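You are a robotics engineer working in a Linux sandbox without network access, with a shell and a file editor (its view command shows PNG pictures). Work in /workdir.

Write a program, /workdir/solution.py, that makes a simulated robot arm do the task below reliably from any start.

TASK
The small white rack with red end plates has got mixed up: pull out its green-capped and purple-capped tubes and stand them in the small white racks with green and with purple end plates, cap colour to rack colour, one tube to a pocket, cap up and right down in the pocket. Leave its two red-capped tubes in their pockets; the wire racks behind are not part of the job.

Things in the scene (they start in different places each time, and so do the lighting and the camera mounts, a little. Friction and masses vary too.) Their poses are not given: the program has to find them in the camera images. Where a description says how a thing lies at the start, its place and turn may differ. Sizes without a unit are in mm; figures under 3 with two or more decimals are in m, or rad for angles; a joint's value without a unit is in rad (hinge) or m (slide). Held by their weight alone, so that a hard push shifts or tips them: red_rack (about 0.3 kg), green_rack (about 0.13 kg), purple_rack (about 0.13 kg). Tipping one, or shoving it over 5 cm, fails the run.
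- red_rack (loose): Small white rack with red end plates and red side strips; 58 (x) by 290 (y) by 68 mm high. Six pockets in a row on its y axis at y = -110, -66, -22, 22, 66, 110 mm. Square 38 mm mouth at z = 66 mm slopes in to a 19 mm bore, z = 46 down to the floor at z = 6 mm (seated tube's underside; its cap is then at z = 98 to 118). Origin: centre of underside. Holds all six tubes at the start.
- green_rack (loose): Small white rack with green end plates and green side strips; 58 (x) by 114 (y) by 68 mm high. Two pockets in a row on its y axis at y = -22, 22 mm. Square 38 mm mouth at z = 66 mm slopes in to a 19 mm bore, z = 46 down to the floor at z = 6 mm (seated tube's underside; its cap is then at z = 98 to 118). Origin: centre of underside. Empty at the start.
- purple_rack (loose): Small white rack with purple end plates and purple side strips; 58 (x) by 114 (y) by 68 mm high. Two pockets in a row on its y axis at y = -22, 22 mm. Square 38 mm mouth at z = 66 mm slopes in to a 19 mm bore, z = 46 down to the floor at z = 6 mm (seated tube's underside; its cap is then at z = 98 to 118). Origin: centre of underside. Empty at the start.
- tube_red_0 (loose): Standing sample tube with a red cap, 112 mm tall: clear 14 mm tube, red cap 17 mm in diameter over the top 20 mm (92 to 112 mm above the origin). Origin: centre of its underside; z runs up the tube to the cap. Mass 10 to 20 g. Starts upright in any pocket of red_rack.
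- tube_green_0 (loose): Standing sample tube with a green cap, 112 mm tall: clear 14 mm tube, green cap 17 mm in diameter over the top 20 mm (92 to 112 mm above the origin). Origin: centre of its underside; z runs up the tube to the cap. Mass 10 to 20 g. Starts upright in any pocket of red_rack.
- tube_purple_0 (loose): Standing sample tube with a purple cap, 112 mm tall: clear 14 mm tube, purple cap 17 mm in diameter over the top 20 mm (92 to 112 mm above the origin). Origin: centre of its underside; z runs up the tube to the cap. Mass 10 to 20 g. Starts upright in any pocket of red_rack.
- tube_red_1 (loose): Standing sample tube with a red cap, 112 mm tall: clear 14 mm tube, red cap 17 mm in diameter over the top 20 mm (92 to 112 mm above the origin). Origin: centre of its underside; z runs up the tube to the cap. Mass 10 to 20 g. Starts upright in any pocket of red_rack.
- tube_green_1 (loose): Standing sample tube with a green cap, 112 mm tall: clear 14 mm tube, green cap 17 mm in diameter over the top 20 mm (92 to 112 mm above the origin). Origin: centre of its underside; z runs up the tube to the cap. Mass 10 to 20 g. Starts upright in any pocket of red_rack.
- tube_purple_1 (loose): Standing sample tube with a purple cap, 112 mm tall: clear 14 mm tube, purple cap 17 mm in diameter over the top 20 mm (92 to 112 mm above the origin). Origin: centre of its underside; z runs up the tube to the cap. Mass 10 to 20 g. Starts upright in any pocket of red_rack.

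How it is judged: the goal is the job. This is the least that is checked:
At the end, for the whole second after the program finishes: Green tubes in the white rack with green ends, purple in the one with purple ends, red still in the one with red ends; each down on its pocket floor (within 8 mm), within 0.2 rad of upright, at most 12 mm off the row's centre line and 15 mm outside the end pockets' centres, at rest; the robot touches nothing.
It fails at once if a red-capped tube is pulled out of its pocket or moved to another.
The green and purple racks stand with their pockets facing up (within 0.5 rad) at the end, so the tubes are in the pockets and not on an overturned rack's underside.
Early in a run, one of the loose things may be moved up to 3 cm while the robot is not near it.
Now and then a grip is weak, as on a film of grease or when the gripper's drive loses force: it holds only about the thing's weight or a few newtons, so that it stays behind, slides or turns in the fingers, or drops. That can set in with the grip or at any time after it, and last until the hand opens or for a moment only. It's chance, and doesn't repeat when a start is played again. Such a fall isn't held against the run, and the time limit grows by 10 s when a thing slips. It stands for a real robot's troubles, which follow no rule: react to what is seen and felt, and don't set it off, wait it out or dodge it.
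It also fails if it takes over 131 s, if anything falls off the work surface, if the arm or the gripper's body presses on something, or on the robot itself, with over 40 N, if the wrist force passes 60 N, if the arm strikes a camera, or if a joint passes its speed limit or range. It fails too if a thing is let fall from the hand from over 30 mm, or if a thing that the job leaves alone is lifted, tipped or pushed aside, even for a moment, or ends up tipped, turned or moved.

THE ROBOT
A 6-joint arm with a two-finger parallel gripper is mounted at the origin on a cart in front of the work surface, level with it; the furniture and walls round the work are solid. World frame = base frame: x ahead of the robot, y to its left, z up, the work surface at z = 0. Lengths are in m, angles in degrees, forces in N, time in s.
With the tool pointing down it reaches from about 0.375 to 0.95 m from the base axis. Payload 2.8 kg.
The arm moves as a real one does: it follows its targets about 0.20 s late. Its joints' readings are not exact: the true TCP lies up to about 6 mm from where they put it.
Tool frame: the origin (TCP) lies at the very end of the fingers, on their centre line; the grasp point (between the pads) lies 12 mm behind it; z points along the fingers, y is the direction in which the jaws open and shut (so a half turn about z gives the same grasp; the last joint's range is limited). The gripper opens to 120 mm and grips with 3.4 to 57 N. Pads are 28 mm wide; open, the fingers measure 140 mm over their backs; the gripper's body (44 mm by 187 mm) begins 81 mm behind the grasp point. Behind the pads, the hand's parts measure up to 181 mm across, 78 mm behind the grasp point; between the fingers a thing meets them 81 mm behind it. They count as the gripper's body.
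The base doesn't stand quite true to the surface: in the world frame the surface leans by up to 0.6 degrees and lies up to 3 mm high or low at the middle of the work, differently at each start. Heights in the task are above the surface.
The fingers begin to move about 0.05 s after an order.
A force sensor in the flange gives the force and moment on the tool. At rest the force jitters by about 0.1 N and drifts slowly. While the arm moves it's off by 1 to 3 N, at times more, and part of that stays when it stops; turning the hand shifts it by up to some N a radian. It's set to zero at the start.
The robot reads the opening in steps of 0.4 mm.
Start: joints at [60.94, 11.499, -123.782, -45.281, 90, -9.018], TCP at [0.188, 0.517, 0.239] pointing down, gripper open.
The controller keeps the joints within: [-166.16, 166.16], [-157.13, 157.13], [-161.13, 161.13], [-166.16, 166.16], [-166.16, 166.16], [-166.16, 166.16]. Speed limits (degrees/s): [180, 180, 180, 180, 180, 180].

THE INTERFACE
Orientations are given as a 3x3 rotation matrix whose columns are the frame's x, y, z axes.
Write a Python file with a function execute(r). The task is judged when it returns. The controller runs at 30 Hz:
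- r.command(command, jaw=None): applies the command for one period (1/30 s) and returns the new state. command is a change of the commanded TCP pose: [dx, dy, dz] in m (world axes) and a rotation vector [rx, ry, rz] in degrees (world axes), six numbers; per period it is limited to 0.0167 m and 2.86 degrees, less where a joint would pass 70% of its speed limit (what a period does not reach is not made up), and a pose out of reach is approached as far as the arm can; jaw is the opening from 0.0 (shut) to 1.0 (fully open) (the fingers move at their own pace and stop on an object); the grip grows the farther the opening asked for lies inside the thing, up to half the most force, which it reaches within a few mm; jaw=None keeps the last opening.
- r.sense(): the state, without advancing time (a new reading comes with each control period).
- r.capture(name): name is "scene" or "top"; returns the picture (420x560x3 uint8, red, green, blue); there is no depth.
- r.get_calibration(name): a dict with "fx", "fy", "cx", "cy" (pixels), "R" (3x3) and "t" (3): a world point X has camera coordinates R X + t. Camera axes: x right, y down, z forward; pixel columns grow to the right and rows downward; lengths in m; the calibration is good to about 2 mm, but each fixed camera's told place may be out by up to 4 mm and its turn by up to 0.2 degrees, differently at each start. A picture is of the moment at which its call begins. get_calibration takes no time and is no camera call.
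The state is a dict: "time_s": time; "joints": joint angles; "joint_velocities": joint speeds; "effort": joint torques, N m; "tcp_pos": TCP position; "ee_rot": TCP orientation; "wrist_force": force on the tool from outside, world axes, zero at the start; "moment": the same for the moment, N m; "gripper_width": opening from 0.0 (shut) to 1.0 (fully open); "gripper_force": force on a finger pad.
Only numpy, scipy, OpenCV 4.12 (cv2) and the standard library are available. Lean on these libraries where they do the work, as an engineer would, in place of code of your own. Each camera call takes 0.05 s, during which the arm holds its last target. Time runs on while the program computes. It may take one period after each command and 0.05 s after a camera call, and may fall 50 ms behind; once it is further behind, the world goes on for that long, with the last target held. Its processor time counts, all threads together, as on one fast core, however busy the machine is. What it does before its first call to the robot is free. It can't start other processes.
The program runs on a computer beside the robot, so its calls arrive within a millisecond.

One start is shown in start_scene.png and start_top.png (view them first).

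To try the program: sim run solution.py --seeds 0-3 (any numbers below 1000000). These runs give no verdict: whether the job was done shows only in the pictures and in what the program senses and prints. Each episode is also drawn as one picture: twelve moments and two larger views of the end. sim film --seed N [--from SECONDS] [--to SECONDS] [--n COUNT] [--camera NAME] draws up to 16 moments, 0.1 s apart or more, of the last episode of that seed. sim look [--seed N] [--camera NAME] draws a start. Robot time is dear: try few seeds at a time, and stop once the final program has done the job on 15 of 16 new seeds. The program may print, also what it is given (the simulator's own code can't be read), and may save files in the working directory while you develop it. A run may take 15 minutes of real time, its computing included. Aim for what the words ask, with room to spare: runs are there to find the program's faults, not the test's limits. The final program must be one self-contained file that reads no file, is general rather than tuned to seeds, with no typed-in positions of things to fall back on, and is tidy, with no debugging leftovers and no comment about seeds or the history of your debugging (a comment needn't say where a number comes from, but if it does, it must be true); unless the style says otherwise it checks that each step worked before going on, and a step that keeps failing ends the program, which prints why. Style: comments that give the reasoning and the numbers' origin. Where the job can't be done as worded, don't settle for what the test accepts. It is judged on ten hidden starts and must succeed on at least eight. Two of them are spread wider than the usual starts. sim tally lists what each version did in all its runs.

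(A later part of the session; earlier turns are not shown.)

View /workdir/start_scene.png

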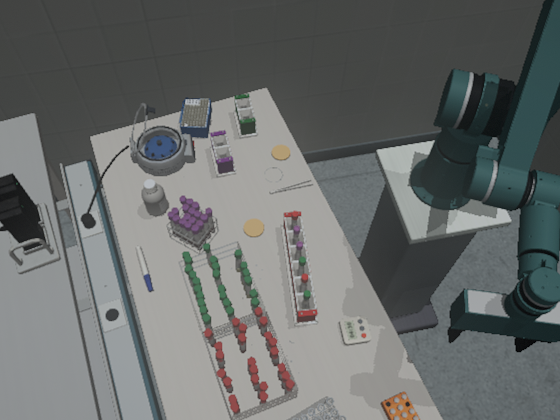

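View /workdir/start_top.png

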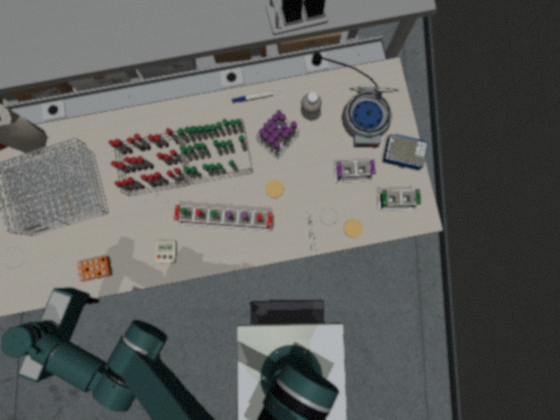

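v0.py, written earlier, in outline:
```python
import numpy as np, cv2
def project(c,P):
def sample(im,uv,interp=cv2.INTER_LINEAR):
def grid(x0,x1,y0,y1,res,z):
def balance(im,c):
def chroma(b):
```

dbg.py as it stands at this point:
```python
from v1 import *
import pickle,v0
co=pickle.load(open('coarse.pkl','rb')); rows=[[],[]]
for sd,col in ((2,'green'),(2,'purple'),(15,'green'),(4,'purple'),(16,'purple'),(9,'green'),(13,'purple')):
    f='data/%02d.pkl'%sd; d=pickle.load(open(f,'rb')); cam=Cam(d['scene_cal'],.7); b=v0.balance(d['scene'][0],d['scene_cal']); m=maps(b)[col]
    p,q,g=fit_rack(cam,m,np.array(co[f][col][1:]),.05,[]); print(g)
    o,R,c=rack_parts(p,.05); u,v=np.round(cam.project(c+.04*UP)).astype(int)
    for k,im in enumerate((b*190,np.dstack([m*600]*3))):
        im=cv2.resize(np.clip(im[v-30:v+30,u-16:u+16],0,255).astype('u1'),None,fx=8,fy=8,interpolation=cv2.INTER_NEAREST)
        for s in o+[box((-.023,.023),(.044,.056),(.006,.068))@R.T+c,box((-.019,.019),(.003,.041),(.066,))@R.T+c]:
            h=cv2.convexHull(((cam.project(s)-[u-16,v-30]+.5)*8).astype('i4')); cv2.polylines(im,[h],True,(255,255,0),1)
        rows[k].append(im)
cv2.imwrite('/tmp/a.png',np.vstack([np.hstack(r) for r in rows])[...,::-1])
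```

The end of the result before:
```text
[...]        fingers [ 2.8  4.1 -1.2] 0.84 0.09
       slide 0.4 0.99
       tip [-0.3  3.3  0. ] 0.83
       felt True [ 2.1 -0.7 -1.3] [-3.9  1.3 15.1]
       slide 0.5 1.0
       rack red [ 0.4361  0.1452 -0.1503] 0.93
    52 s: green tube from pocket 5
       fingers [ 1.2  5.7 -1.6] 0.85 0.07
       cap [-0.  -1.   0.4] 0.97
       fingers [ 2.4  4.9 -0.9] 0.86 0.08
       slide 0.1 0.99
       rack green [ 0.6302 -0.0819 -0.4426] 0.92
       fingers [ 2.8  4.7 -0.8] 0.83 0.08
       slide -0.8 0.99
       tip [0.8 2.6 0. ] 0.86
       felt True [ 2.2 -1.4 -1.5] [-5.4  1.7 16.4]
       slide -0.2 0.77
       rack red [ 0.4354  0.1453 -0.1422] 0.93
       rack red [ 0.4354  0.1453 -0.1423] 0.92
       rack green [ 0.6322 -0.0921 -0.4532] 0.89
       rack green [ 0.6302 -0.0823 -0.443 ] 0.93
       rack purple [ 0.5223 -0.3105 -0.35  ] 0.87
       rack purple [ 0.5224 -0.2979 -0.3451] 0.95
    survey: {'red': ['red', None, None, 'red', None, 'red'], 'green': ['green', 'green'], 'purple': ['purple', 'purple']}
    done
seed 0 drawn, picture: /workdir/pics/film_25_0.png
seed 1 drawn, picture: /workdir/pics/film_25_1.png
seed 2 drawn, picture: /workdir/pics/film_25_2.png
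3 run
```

```bash
cd /workdir; cat > lg.py <<'E'
import pickle,sys,numpy as np
from scipy.spatial.transform import Rotation as Ro
np.set_printoptions(suppress=True,linewidth=200)
log,pics,cal=pickle.load(open('rec/s%s.pkl'%sys.argv[1],'rb')); a,b=float(sys.argv[2]),float(sys.argv[3]); k=int(sys.argv[4]) if len(sys.argv)>4 else 1
P=np.array([.188,.517,.239])
for i,l in enumerate(log):
    P=P+l['cmd'][:3]
    if a<l['time_s']<b and i%k==0: print('%.2f'%l['time_s'],np.round(P*1000,1),np.round(l['tcp_pos']*1000,1),np.round(l['ee_rot'][:2,2]*57.3,2),np.round(l['wrist_force'],1),round(l['gripper_width']*120,1),round(l['gripper_force'],1))
E
python3 lg.py 2 21 25.2 2; echo; python3 lg.py 2 29.5 34 2; echo; python3 lg.py 1 20 21.6 2
cat > sh.py <<'E'
import pickle,sys,numpy as np,cv2
from v0 import project
log,pics,cal=pickle.load(open('rec/s%s.pkl'%sys.argv[1],'rb')); a,b=float(sys.argv[2]),float(sys.argv[3]); T=[]
for n,s,p in pics:
    if n=='scene' and a<=s['time_s']<=b:
        u,v=np.round(project(cal[n],s['tcp_pos'])); im=cv2.resize(cv2.getRectSubPix(p,(51,91),(u,v+15)),None,fx=5,fy=5,interpolation=cv2.INTER_CUBIC)
        im=cv2.convertScaleAbs(im,alpha=1.3); cv2.putText(im,'%.1f'%s['time_s'],(5,20),0,.7,(255,255,0),2); T.append(im)
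while len(T)%7: T.append(T[0]*0)
cv2.imwrite('/tmp/a.png',np.vstack([np.hstack(T[i:i+7]) for i in range(0,len(T),7)])[...,::-1])
E
python3 sh.py 2 19 52
```

View /tmp/a.png

```text
21.02 [434.7 119.5 139.4] [434.7 119.4 147.7] [ 0.04 -0.05] [0.9 0.9 1.5] 40.0 0.0
21.08 [434.7 119.5 138.8] [434.8 119.7 145. ] [0.02 0.  ] [1.  0.1 0.9] 40.0 0.0
21.15 [434.7 119.5 137.7] [434.4 119.8 141.6] [-0.11  0.04] [-0.4 -1.1  0.5] 40.0 0.0
21.22 [434.7 119.5 135.7] [434.4 119.9 139.4] [-0.14  0.07] [-0.3  0.4  0.8] 40.0 0.0
21.28 [434.7 119.5 132.8] [434.8 120.1 138.2] [-0.06  0.1 ] [-0.1  0.3  0.6] 40.0 0.0
21.35 [434.7 119.5 129. ] [435.1 120.1 136.6] [0.   0.11] [ 0.3 -0.2  1. ] 40.0 0.0
21.42 [434.7 119.5 124.6] [435.3 120.2 134.3] [0.03 0.12] [0.6 0.5 0.7] 40.0 0.0
21.48 [434.7 119.5 119.8] [435.3 120.2 131.2] [0.03 0.13] [-0.1 -0.5  1.4] 40.0 0.0
21.55 [434.7 119.5 114.7] [435.3 120.2 127.4] [0.02 0.13] [ 0.6 -0.2  0.5] 40.0 0.0
21.62 [434.7 119.5 109.6] [435.2 120.2 123. ] [0.01 0.13] [ 0.  -0.1  0.9] 40.0 0.0
21.68 [434.7 119.5 104.6] [435.2 120.2 118.1] [-0.02  0.13] [-0.6 -0.2  1.7] 40.0 0.0
21.75 [434.7 119.5  99.9] [435.1 120.2 113.1] [-0.04  0.13] [-0.3 -0.3  1. ] 40.0 0.0
21.82 [434.7 119.5  95.9] [435.1 120.2 108.1] [-0.05  0.13] [ 0.9 -0.7  0.4] 40.0 0.0
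21.88 [434.7 119.5  92.5] [435.1 120.2 103.3] [-0.07  0.13] [ 0.6 -1.9  1.4] 40.0 0.0
21.95 [434.7 119.5  90. ] [435.  120.2  98.9] [-0.08  0.13] [ 0.7 -0.7  0.5] 40.0 0.0
22.02 [434.7 119.5  88.4] [435.  119.9  95.1] [-0.09  0.12] [ 0.9 -1.4  0.8] 40.0 0.0
22.08 [434.7 119.5  87.9] [435.1 119.6  92.1] [-0.08  0.13] [ 0.8 -0.1  0.6] 40.0 0.0
22.15 [434.7 119.5  87.9] [435.1 119.4  89.9] [-0.08  0.12] [-0.5  0.4  1.5] 40.0 0.0
22.22 [434.7 119.5  87.9] [435.1 119.3  88.6] [-0.07  0.13] [0.8 0.5 0.9] 40.0 0.0
22.28 [434.7 119.5  87.9] [435.3 119.3  88.1] [-0.03  0.13] [0.2 0.2 1.4] 40.0 0.0
22.35 [434.7 119.5  87.9] [435.4 119.2  87.9] [-0.    0.13] [ 0.2 -0.   0.9] 40.0 0.0
22.42 [434.7 119.5  87.9] [435.4 119.2  87.8] [0.01 0.13] [ 0.4 -0.3  0.9] 40.0 0.0
22.48 [434.7 119.5  87.9] [435.4 119.2  87.7] [0.01 0.13] [ 0.2 -0.6  0.6] 40.0 0.0
22.55 [434.7 119.5  87.9] [435.4 119.2  87.7] [0.01 0.13] [ 0.3 -0.8  0.5] 33.6 0.0
22.62 [434.7 119.5  87.9] [435.3 119.2  87.6] [0.   0.13] [ 0.2 -0.9  0.6] 17.9 0.0
22.68 [434.7 119.5  87.9] [435.4 119.2  87.6] [0.01 0.13] [-0.2 -0.5  1. ] 16.4 28.5
22.75 [434.7 119.5  87.9] [435.4 119.2  87.6] [0.01 0.13] [ 0.  -0.7  1.2] 16.4 28.5
22.82 [434.7 119.5  87.9] [435.4 119.2  87.6] [0.01 0.13] [-0.  -0.7  1.8] 16.4 28.5
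22.88 [434.7 119.5  87.9] [435.4 119.2  87.6] [0.01 0.13] [ 0.1 -0.8  1.5] 16.4 28.5
22.95 [434.7 119.5  87.9] [435.4 119.2  87.6] [0.01 0.13] [ 0.2 -0.4  1.8] 16.4 28.5
23.07 [434.7 119.5  89. ] [435.4 119.2  87.6] [0.01 0.13] [-0.2 -0.5  2.1] 16.4 28.5
23.13 [434.7 119.5  92.2] [435.4 119.2  87.6] [0.01 0.13] [-0.3 -0.6  2.1] 16.4 28.5
23.20 [434.7 119.5  97.4] [435.4 119.2  87.6] [0.01 0.13] [-0.  -0.4  2.2] 16.4 28.5
23.27 [434.7 119.5 104.5] [434.6 119.   88.2] [-0.16  0.11] [ 0.3 -0.5 -0.3] 16.4 28.5
23.33 [434.7 119.5 113.3] [434.2 119.1  91.7] [-0.25  0.12] [ 0.7  0.4 -0. ] 16.4 28.5
23.40 [434.7 119.5 123.5] [434.1 119.1  97.6] [-0.23  0.12] [ 0.   0.6 -0. ] 16.4 28.5
23.47 [434.7 119.5 135. ] [433.5 118.9 104.7] [-0.28  0.11] [ 0.2 -0.9 -0.2] 16.4 28.5
23.53 [434.7 119.5 147.2] [432.5 118.8 113. ] [-0.35  0.09] [ 2.4 -0.2 -0.7] 16.4 28.5
23.60 [434.7 119.5 160. ] [430.6 118.8 122.1] [-0.54  0.08] [ 1.1 -0.8 -0.4] 16.4 28.5
23.67 [434.7 119.5 173. ] [429.9 118.7 132.6] [-0.63  0.08] [ 0.3 -0.3 -0. ] 16.4 28.5
23.73 [434.7 119.5 185.8] [430.2 118.8 144.6] [-0.59  0.09] [1.1 0.2 0.2] 16.4 28.5
23.80 [434.7 119.5 198.1] [430.4 118.8 157. ] [-0.56  0.09] [ 0.8 -0.7  1.3] 16.4 28.5
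23.87 [434.7 119.5 209.5] [430.5 118.8 169.4] [-0.54  0.09] [ 1.  -0.5 -0. ] 16.4 28.5
23.93 [434.7 119.5 219.8] [430.7 118.8 181.7] [-0.51  0.1 ] [-0.8 -0.6 -0.8] 16.4 28.5
24.00 [434.7 119.5 228.6] [430.7 118.9 193.5] [-0.48  0.1 ] [-0.1 -0.7 -0.2] 16.4 28.5
24.07 [434.7 119.5 235.7] [430.8 118.9 204.4] [-0.45  0.1 ] [ 0.5 -0.7 -0.5] 16.4 28.5
24.13 [434.7 119.5 240.9] [430.8 118.9 214.1] [-0.43  0.1 ] [ 1.  -0.3  1. ] 16.4 28.5
24.20 [434.7 119.5 244.1] [430.8 118.9 222.5] [-0.41  0.1 ] [ 0.2 -0.8  1. ] 16.4 28.5
24.27 [434.7 119.5 245.1] [430.8 118.9 229.1] [-0.39  0.1 ] [-0.3 -0.3 -0.5] 16.4 28.5
24.33 [434.7 119.5 245.1] [430.7 118.9 234. ] [-0.38  0.1 ] [-0.1 -0.5  0.9] 16.4 28.5
24.40 [434.7 119.5 245.1] [431.2 118.9 237.4] [-0.37  0.1 ] [-0.3 -0.7 -0.4] 16.4 28.5
24.47 [434.7 119.5 245.1] [432.3 119.  240. ] [-0.28  0.11] [ 0.4 -0.3  0.5] 16.4 28.5
24.53 [434.7 119.5 245.1] [433.  119.  241.4] [-0.24  0.11] [-0.2 -0.5  0.5] 16.4 28.5
24.60 [434.7 119.5 245.1] [433.5 119.  242.3] [-0.22  0.12] [ 0.2 -0.2  0.5] 16.4 28.5
24.72 [434.8 119.2 245.1] [434.2 119.1 243.3] [-0.15  0.12] [-0.1 -0.8 -0.1] 16.4 28.5
24.78 [435.2 116.8 245.2] [434.5 119.1 243.7] [-0.12  0.12] [-0.4 -0.4  0.2] 16.4 28.5
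24.85 [436.  112.1 245.2] [434.7 118.8 243.9] [-0.1   0.13] [-0.3 -0.2  0.2] 16.4 28.5
24.92 [437.2 105.2 245.3] [435.1 117.2 244.2] [-0.08  0.14] [-0.   0.4 -0.5] 16.4 28.5
24.98 [438.8  96.  245.4] [436.  113.9 244.5] [-0.05  0.14] [-0.2  1.1  0.1] 16.4 28.5
25.05 [440.8  84.7 245.5] [437.4 108.7 245. ] [0.01 0.15] [-0.5  0.9 -0.9] 16.4 28.5
25.12 [443.1  71.4 245.7] [439.2 101.3 245.5] [0.06 0.15] [0.4 0.6 0.6] 16.4 28.5
25.18 [445.8  56.2 245.8] [441.3  91.9 246. ] [0.12 0.15] [ 0.6  1.5 -0.3] 16.4 28.5

29.57 [ 510.1 -322.6  157. ] [ 510.8 -322.5  156.7] [-0.09 -0.02] [-0.6  0.3  0.6] 16.4 28.5
29.63 [ 510.1 -322.6  157. ] [ 510.8 -322.5  156.6] [-0.1  -0.02] [-0.6  0.3  0.5] 16.4 28.5
29.70 [ 510.1 -322.6  156.4] [ 510.8 -322.5  156.6] [-0.1  -0.02] [-0.2  0.2  0.5] 16.4 28.5
29.77 [ 510.1 -322.6  155.2] [ 510.9 -322.6  156.6] [-0.09 -0.02] [-0.7  0.1  0.7] 16.4 28.5
29.83 [ 510.1 -322.6  154. ] [ 511.  -322.7  156.4] [-0.06 -0.04] [-0.6 -0.2  0.8] 16.4 28.5
29.90 [ 510.1 -322.6  152.8] [ 511.1 -322.8  155.7] [-0.06 -0.05] [-0.6 -0.1  0.3] 16.4 28.5
29.97 [ 510.1 -322.6  151.6] [ 510.8 -322.5  154.4] [-0.09 -0.02] [-0.5 -0.4  1.2] 16.4 28.5
30.03 [ 510.1 -322.6  150.4] [ 510.6 -322.4  153. ] [-0.13  0.01] [-0.  -0.3  0.5] 16.4 28.5
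30.10 [ 510.1 -322.6  149.2] [ 510.7 -322.4  152. ] [-0.12  0.  ] [0.5 0.  0. ] 16.4 28.5
30.17 [ 510.1 -322.6  148. ] [ 510.7 -322.5  150.9] [-0.11 -0.01] [-0.1  0.6  0.7] 16.4 28.5
30.23 [ 510.1 -322.6  146.8] [ 510.8 -322.5  149.7] [-0.11 -0.01] [-0.3  0.4  0.9] 16.4 28.5
30.30 [ 510.1 -322.6  145.6] [ 510.8 -322.5  148.5] [-0.11 -0.01] [0.4 0.4 0.6] 16.4 28.5
30.37 [ 510.1 -322.6  144.4] [ 510.8 -322.5  147.3] [-0.1  -0.01] [0.3 0.2 0.7] 16.4 28.5
30.43 [ 510.1 -322.6  143.2] [ 510.8 -322.5  146.1] [-0.1  -0.01] [0.2 0.1 0.7] 16.4 28.5
30.50 [ 510.1 -322.6  142. ] [ 510.8 -322.5  144.9] [-0.11 -0.01] [-0.2 -0.1  0.2] 16.4 28.5
30.57 [ 510.1 -322.6  140.8] [ 510.8 -322.5  143.8] [-0.1  -0.01] [ 0.4 -0.3 -0.2] 16.4 28.5
30.63 [ 510.1 -322.6  139.6] [ 510.8 -322.5  142.6] [-0.1  -0.01] [-0.5 -0.2  0.6] 16.4 28.5
30.70 [ 510.1 -322.6  138.4] [ 510.8 -322.5  141.4] [-0.1  -0.01] [-0.2  0.2  0.3] 16.4 28.5
30.77 [ 510.1 -322.6  137.2] [ 510.8 -322.5  140.2] [-0.1  -0.01] [0.6 0.1 0.6] 16.4 28.5
30.83 [ 510.1 -322.6  136. ] [ 510.8 -322.5  139. ] [-0.1  -0.01] [-0.1 -0.1  0.4] 16.4 28.5
30.90 [ 510.1 -322.6  134.8] [ 510.8 -322.5  137.8] [-0.1  -0.01] [ 0.1 -0.5  1.2] 16.4 28.5
30.97 [ 510.1 -322.6  133.6] [ 510.8 -322.5  136.6] [-0.1  -0.01] [-0.3 -0.6  1. ] 16.4 28.5
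31.03 [ 510.1 -322.6  132.4] [ 510.8 -322.5  135.4] [-0.1  -0.01] [0.1 0.1 0.4] 16.4 28.5
31.10 [ 510.1 -322.6  131.2] [ 510.8 -322.5  134.2] [-0.1  -0.01] [ 0.2 -0.   0.6] 16.4 28.5
31.17 [ 510.1 -322.6  130. ] [ 510.8 -322.5  133. ] [-0.1  -0.02] [ 0.1 -0.3  0.2] 16.4 28.5
31.23 [ 510.1 -322.6  128.8] [ 510.8 -322.5  131.8] [-0.1  -0.02] [ 0.3 -0.   0.4] 16.4 28.5
31.30 [ 510.1 -322.6  127.6] [ 510.8 -322.5  130.6] [-0.11 -0.02] [ 0.6 -0.2  0.9] 16.4 28.5
31.37 [ 510.1 -322.6  126.4] [ 510.8 -322.7  129.4] [-0.1  -0.04] [0.6 0.1 0.7] 16.4 28.5
31.43 [ 510.1 -322.6  125.2] [ 510.8 -322.7  128.3] [-0.1  -0.05] [ 0.2 -0.1  1.2] 16.4 28.5
31.50 [ 510.1 -322.6  124. ] [ 510.8 -322.8  127.1] [-0.1  -0.06] [ 0.3 -0.5  0.7] 16.4 28.5
31.57 [ 510.1 -322.6  122.8] [ 510.6 -323.1  125.9] [-0.11 -0.07] [-0.6 -0.3  0.7] 16.4 28.5
31.63 [ 510.1 -322.6  121.6] [ 510.5 -323.2  124.7] [-0.11 -0.06] [-0.   0.1  0.9] 16.4 28.5
31.70 [ 510.1 -322.6  120.4] [ 510.4 -323.2  123.4] [-0.12 -0.04] [ 0.  -0.1  1.5] 16.4 28.5
31.77 [ 510.1 -322.6  119.2] [ 510.4 -323.2  122.2] [-0.11 -0.04] [ 0.2 -0.4  0.5] 16.4 28.5
31.83 [ 510.1 -322.6  117.1] [ 510.3 -323.   120.9] [-0.14 -0.02] [ 0.5 -0.2  0.2] 16.4 28.5
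31.90 [ 510.1 -322.6  114.1] [ 510.4 -323.1  119.7] [-0.12 -0.03] [-0.1 -0.1  0.7] 16.4 28.5
31.97 [ 510.1 -322.6  111.1] [ 510.6 -323.2  118.1] [-0.09 -0.06] [-0.8  0.1  0.5] 16.4 28.5
32.03 [ 510.1 -322.6  108.1] [ 510.5 -323.2  115.7] [-0.09 -0.05] [-0.5  0.1  0.7] 16.4 28.5
32.10 [ 510.1 -322.6  105.1] [ 510.4 -323.1  112.9] [-0.12 -0.04] [-0.2 -0.7  0.3] 16.4 28.5
32.17 [ 510.1 -322.6  102.1] [ 510.4 -323.1  110. ] [-0.13 -0.03] [-0.2  0.4  0.7] 16.4 28.5
32.23 [ 510.1 -322.6   99.1] [ 510.4 -323.1  107. ] [-0.13 -0.03] [-0.2  0.   1.3] 16.4 28.5
32.30 [ 510.1 -322.6   96.1] [ 510.4 -323.1  104. ] [-0.13 -0.02] [ 0.5 -0.1  0.4] 16.4 28.5
32.37 [ 510.1 -322.6   94.9] [ 510.4 -323.1  101.1] [-0.13 -0.03] [ 0.5 -0.3  0.9] 16.4 28.5
32.43 [ 510.1 -322.6   93.7] [ 510.3 -323.    98.2] [-0.15 -0.01] [-1.4 -0.3  0.6] 16.4 28.5
32.50 [ 510.1 -322.6   92.5] [ 510.2 -322.9   96. ] [-0.16  0.  ] [-0.5 -0.7  0.6] 16.4 28.5
32.57 [ 510.1 -322.6   91.3] [ 510.3 -323.1   94.6] [-0.13 -0.02] [-0.3 -0.3  0.7] 16.4 28.5
32.63 [ 510.1 -322.6   90.1] [ 510.5 -323.1   93.3] [-0.11 -0.03] [-0.3 -0.9  0.9] 16.4 28.5
32.70 [ 510.1 -322.6   88.9] [ 510.5 -323.1   92. ] [-0.11 -0.04] [-0.4  0.1  0.7] 16.4 28.5
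32.77 [ 510.1 -322.6   87.7] [ 510.5 -323.1   90.8] [-0.11 -0.04] [-0.1 -0.2  0.8] 16.4 28.5
32.83 [ 510.1 -322.6   86.5] [ 510.5 -323.2   89.6] [-0.11 -0.04] [-0.2 -0.   0.9] 16.4 28.5
32.90 [ 510.1 -322.6   85.3] [ 510.5 -323.2   88.3] [-0.11 -0.04] [-0.   0.   0.3] 16.4 28.5
32.97 [ 510.1 -322.6   84.1] [ 510.4 -323.1   87.1] [-0.11 -0.04] [-0.6 -0.1  0.6] 16.4 28.5
33.03 [ 510.1 -322.6   82.9] [ 510.6 -323.    85.9] [-0.09 -0.01] [-0.1 -0.   1.3] 16.4 28.5
33.10 [ 510.1 -322.6   81.7] [ 510.5 -323.    84.7] [-0.09 -0.01] [-0.9 -0.2  0.4] 16.4 28.5
33.17 [ 510.1 -322.6   80.5] [ 510.5 -323.    83.5] [-0.09 -0.01] [-1.   0.4  1.8] 16.4 28.5
33.23 [ 510.1 -322.6   79.3] [ 511.2 -323.8   83.4] [ 0.03 -0.16] [-1.6 -0.4  7.4] 16.4 28.5
33.30 [ 510.1 -322.6   79.4] [ 511.7 -324.5   83.3] [ 0.14 -0.31] [-2.6  1.  12.5] 16.4 28.5
33.37 [ 510.  -322.6   80.3] [ 512.2 -325.1   83.3] [ 0.23 -0.43] [-3.8  1.6 15.6] 16.4 28.5
33.48 [ 510.  -322.6   80.6] [ 512.3 -325.3   83.2] [ 0.27 -0.49] [-4.   1.7 16.2] 16.4 28.6
33.55 [ 510.  -322.6   81.2] [ 512.3 -325.4   83.2] [ 0.27 -0.49] [-3.9  2.  16.4] 16.4 28.6
33.62 [ 510.  -322.6   81.3] [ 512.3 -325.4   83.2] [ 0.27 -0.5 ] [-4.2  1.8 16.5] 16.4 28.6
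33.68 [ 510.  -322.6   81.3] [ 511.4 -323.5   81. ] [ 0.12 -0.15] [-0.1 -1.1  0.9] 22.8 0.0
33.75 [ 510.  -322.6   81.3] [ 510.7 -322.8   80.4] [ 0.06 -0.05] [ 0.1  0.4 -0.5] 35.1 0.0
33.82 [ 510.  -322.6   81.3] [ 511.7 -323.5   81.6] [ 0.19 -0.17] [0.7 0.1 0.9] 38.9 0.0
33.88 [ 510.  -322.6   81.3] [ 510.4 -322.5   79.9] [-0. -0.] [-0.9 -0.  -0.6] 39.6 0.0
33.95 [ 510.  -322.6   81.3] [ 511.3 -323.3   81.2] [ 0.12 -0.12] [ 1.1 -1.5  1.3] 40.0 0.0

20.02 [398.9 214.6 118. ] [399.3 215.2 129.5] [0.01 0.08] [0.5 1.3 0.9] 40.0 0.0
20.09 [398.9 214.6 112.9] [399.4 214.9 125.6] [0.   0.08] [0.9 1.5 0.1] 40.0 0.0
20.16 [398.9 214.6 107.8] [399.5 214.7 121.2] [-0.02  0.07] [0.9 1.7 1.3] 40.0 0.0
20.23 [398.9 214.6 102.8] [399.6 214.5 116.4] [-0.03  0.07] [0.9 1.5 1.1] 40.0 0.0
20.29 [398.9 214.6  98.2] [399.5 214.4 111.4] [-0.06  0.06] [0.9 1.5 0.3] 40.0 0.0
20.36 [398.9 214.6  94.1] [399.5 214.3 106.4] [-0.07  0.06] [0.  1.5 0.7] 40.0 0.0
20.43 [398.9 214.6  90.7] [399.5 214.5 101.6] [-0.09  0.09] [ 1.8  1.6 -0.4] 40.0 0.0
20.49 [398.9 214.6  88.2] [399.4 214.4  97.1] [-0.11  0.08] [0.8 0.9 0.4] 40.0 0.0
20.56 [398.9 214.6  86.7] [399.4 214.4  93.4] [-0.11  0.08] [0.9 0.6 0.6] 40.0 0.0
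20.62 [398.9 214.6  86.2] [399.3 214.3  90.3] [-0.11  0.08] [ 0.6 -0.1  0.5] 40.0 0.0
20.69 [398.9 214.6  86.2] [399.3 214.3  88.1] [-0.11  0.08] [0.3 0.4 1.4] 40.0 0.0
20.76 [398.9 214.6  86.2] [399.3 214.3  86.9] [-0.09  0.08] [0.3 0.6 1.1] 40.0 0.0
20.82 [398.9 214.6  86.2] [399.4 214.4  86.3] [-0.06  0.1 ] [0.7 0.8 1. ] 40.0 0.0
20.89 [398.9 214.6  86.2] [399.5 214.4  86.1] [-0.03  0.1 ] [0.6 0.6 0.3] 40.0 0.0
20.96 [398.9 214.6  86.2] [399.6 214.4  86. ] [-0.02  0.11] [0.8 1.  0.4] 40.0 0.0
21.02 [398.9 214.6  86.2] [399.6 214.4  86. ] [-0.02  0.11] [0.9 0.7 0.6] 40.0 0.0
21.09 [398.9 214.6  86.2] [399.6 214.4  85.9] [-0.02  0.11] [1.  0.7 0.6] 33.6 0.0
21.16 [398.9 214.6  86.2] [399.5 214.4  85.8] [-0.03  0.1 ] [1.  0.7 0.5] 17.9 0.0
21.23 [398.9 214.6  86.2] [399.5 214.4  85.8] [-0.03  0.11] [1.1 0.5 0.7] 16.4 28.5
21.29 [398.9 214.6  86.2] [399.5 214.4  85.8] [-0.03  0.11] [1.2 0.8 1.4] 16.4 28.5
21.36 [398.9 214.6  86.2] [399.5 214.4  85.8] [-0.03  0.11] [1.1 1.  0.5] 16.4 28.5
21.43 [398.9 214.6  86.2] [399.5 214.3  85.7] [-0.04  0.1 ] [1.2 0.8 1.1] 17.2 2.8
21.49 [398.9 214.6  86.2] [399.4 214.4  85.7] [-0.04  0.1 ] [0.9 1.  0.8] 17.2 0.4
21.56 [398.9 214.6  86.2] [399.4 214.3  85.7] [-0.04  0.1 ] [1.3 1.  1. ] 18.3 0.0
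```

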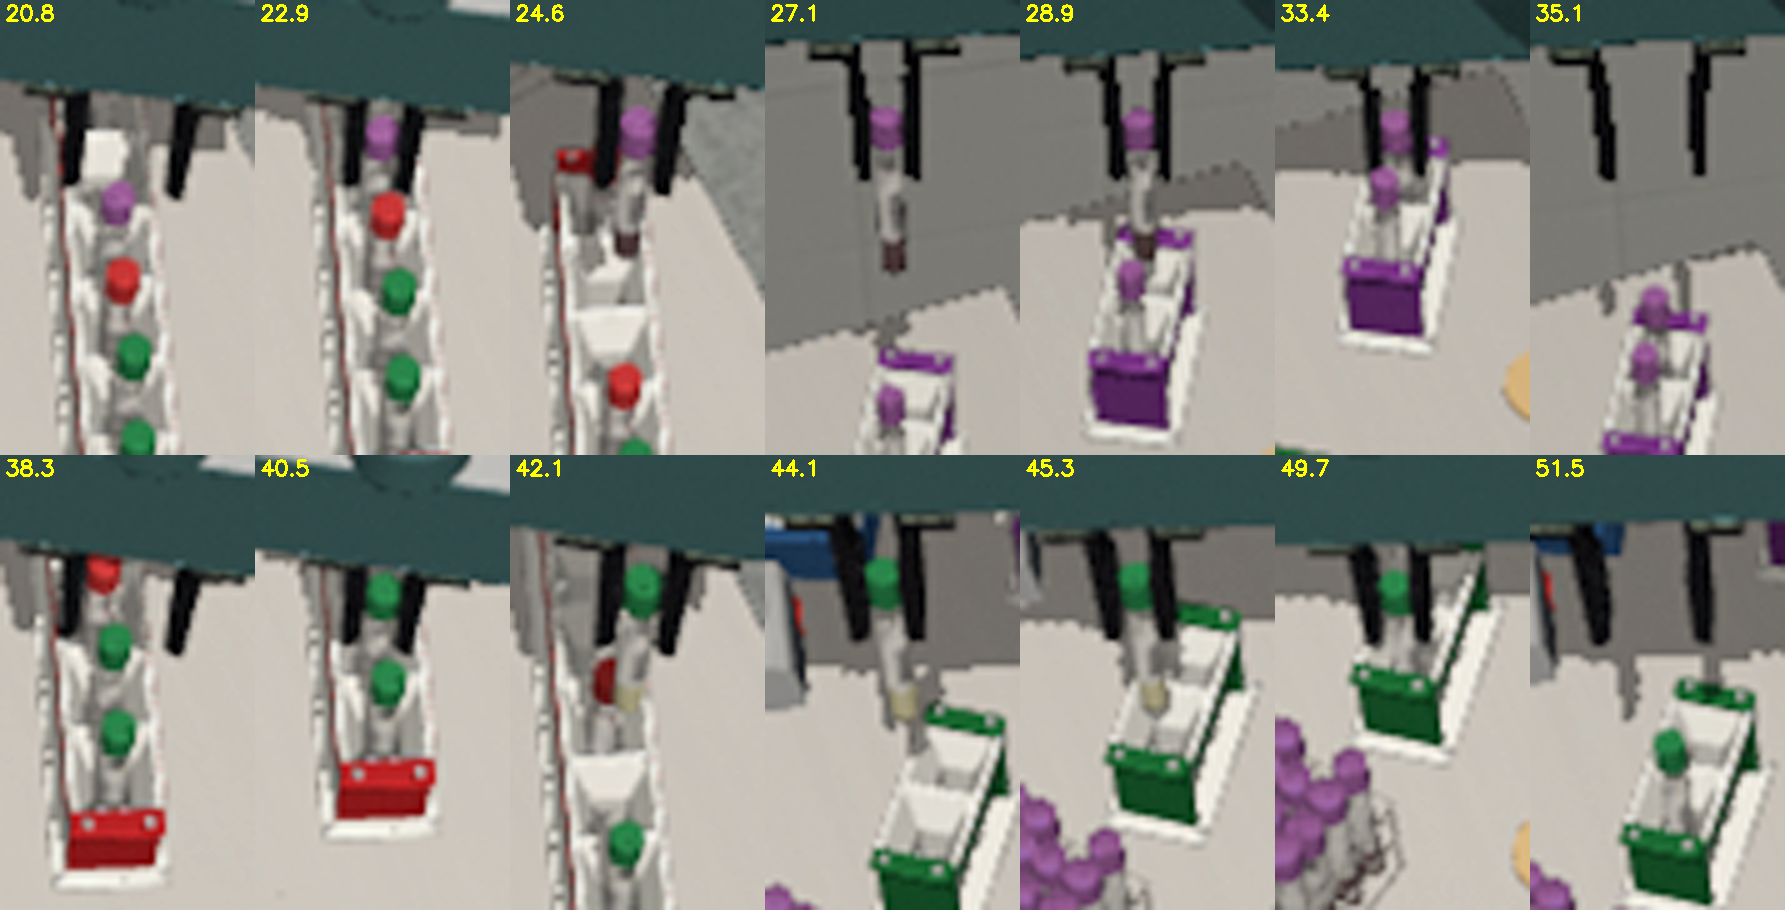

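```bash
cd /workdir; python3 - <<'E'
import pickle,cv2,numpy as np
d=pickle.load(open('data/00.pkl','rb'))
a=np.hstack([d['scene'][0][:260,60:440],d['top'][0][40:300,240:500]])
cv2.imwrite('/tmp/a.png',cv2.convertScaleAbs(cv2.resize(a,None,fx=3,fy=3,interpolation=cv2.INTER_CUBIC),alpha=1.4)[...,::-1])
E
```

View /tmp/a.png

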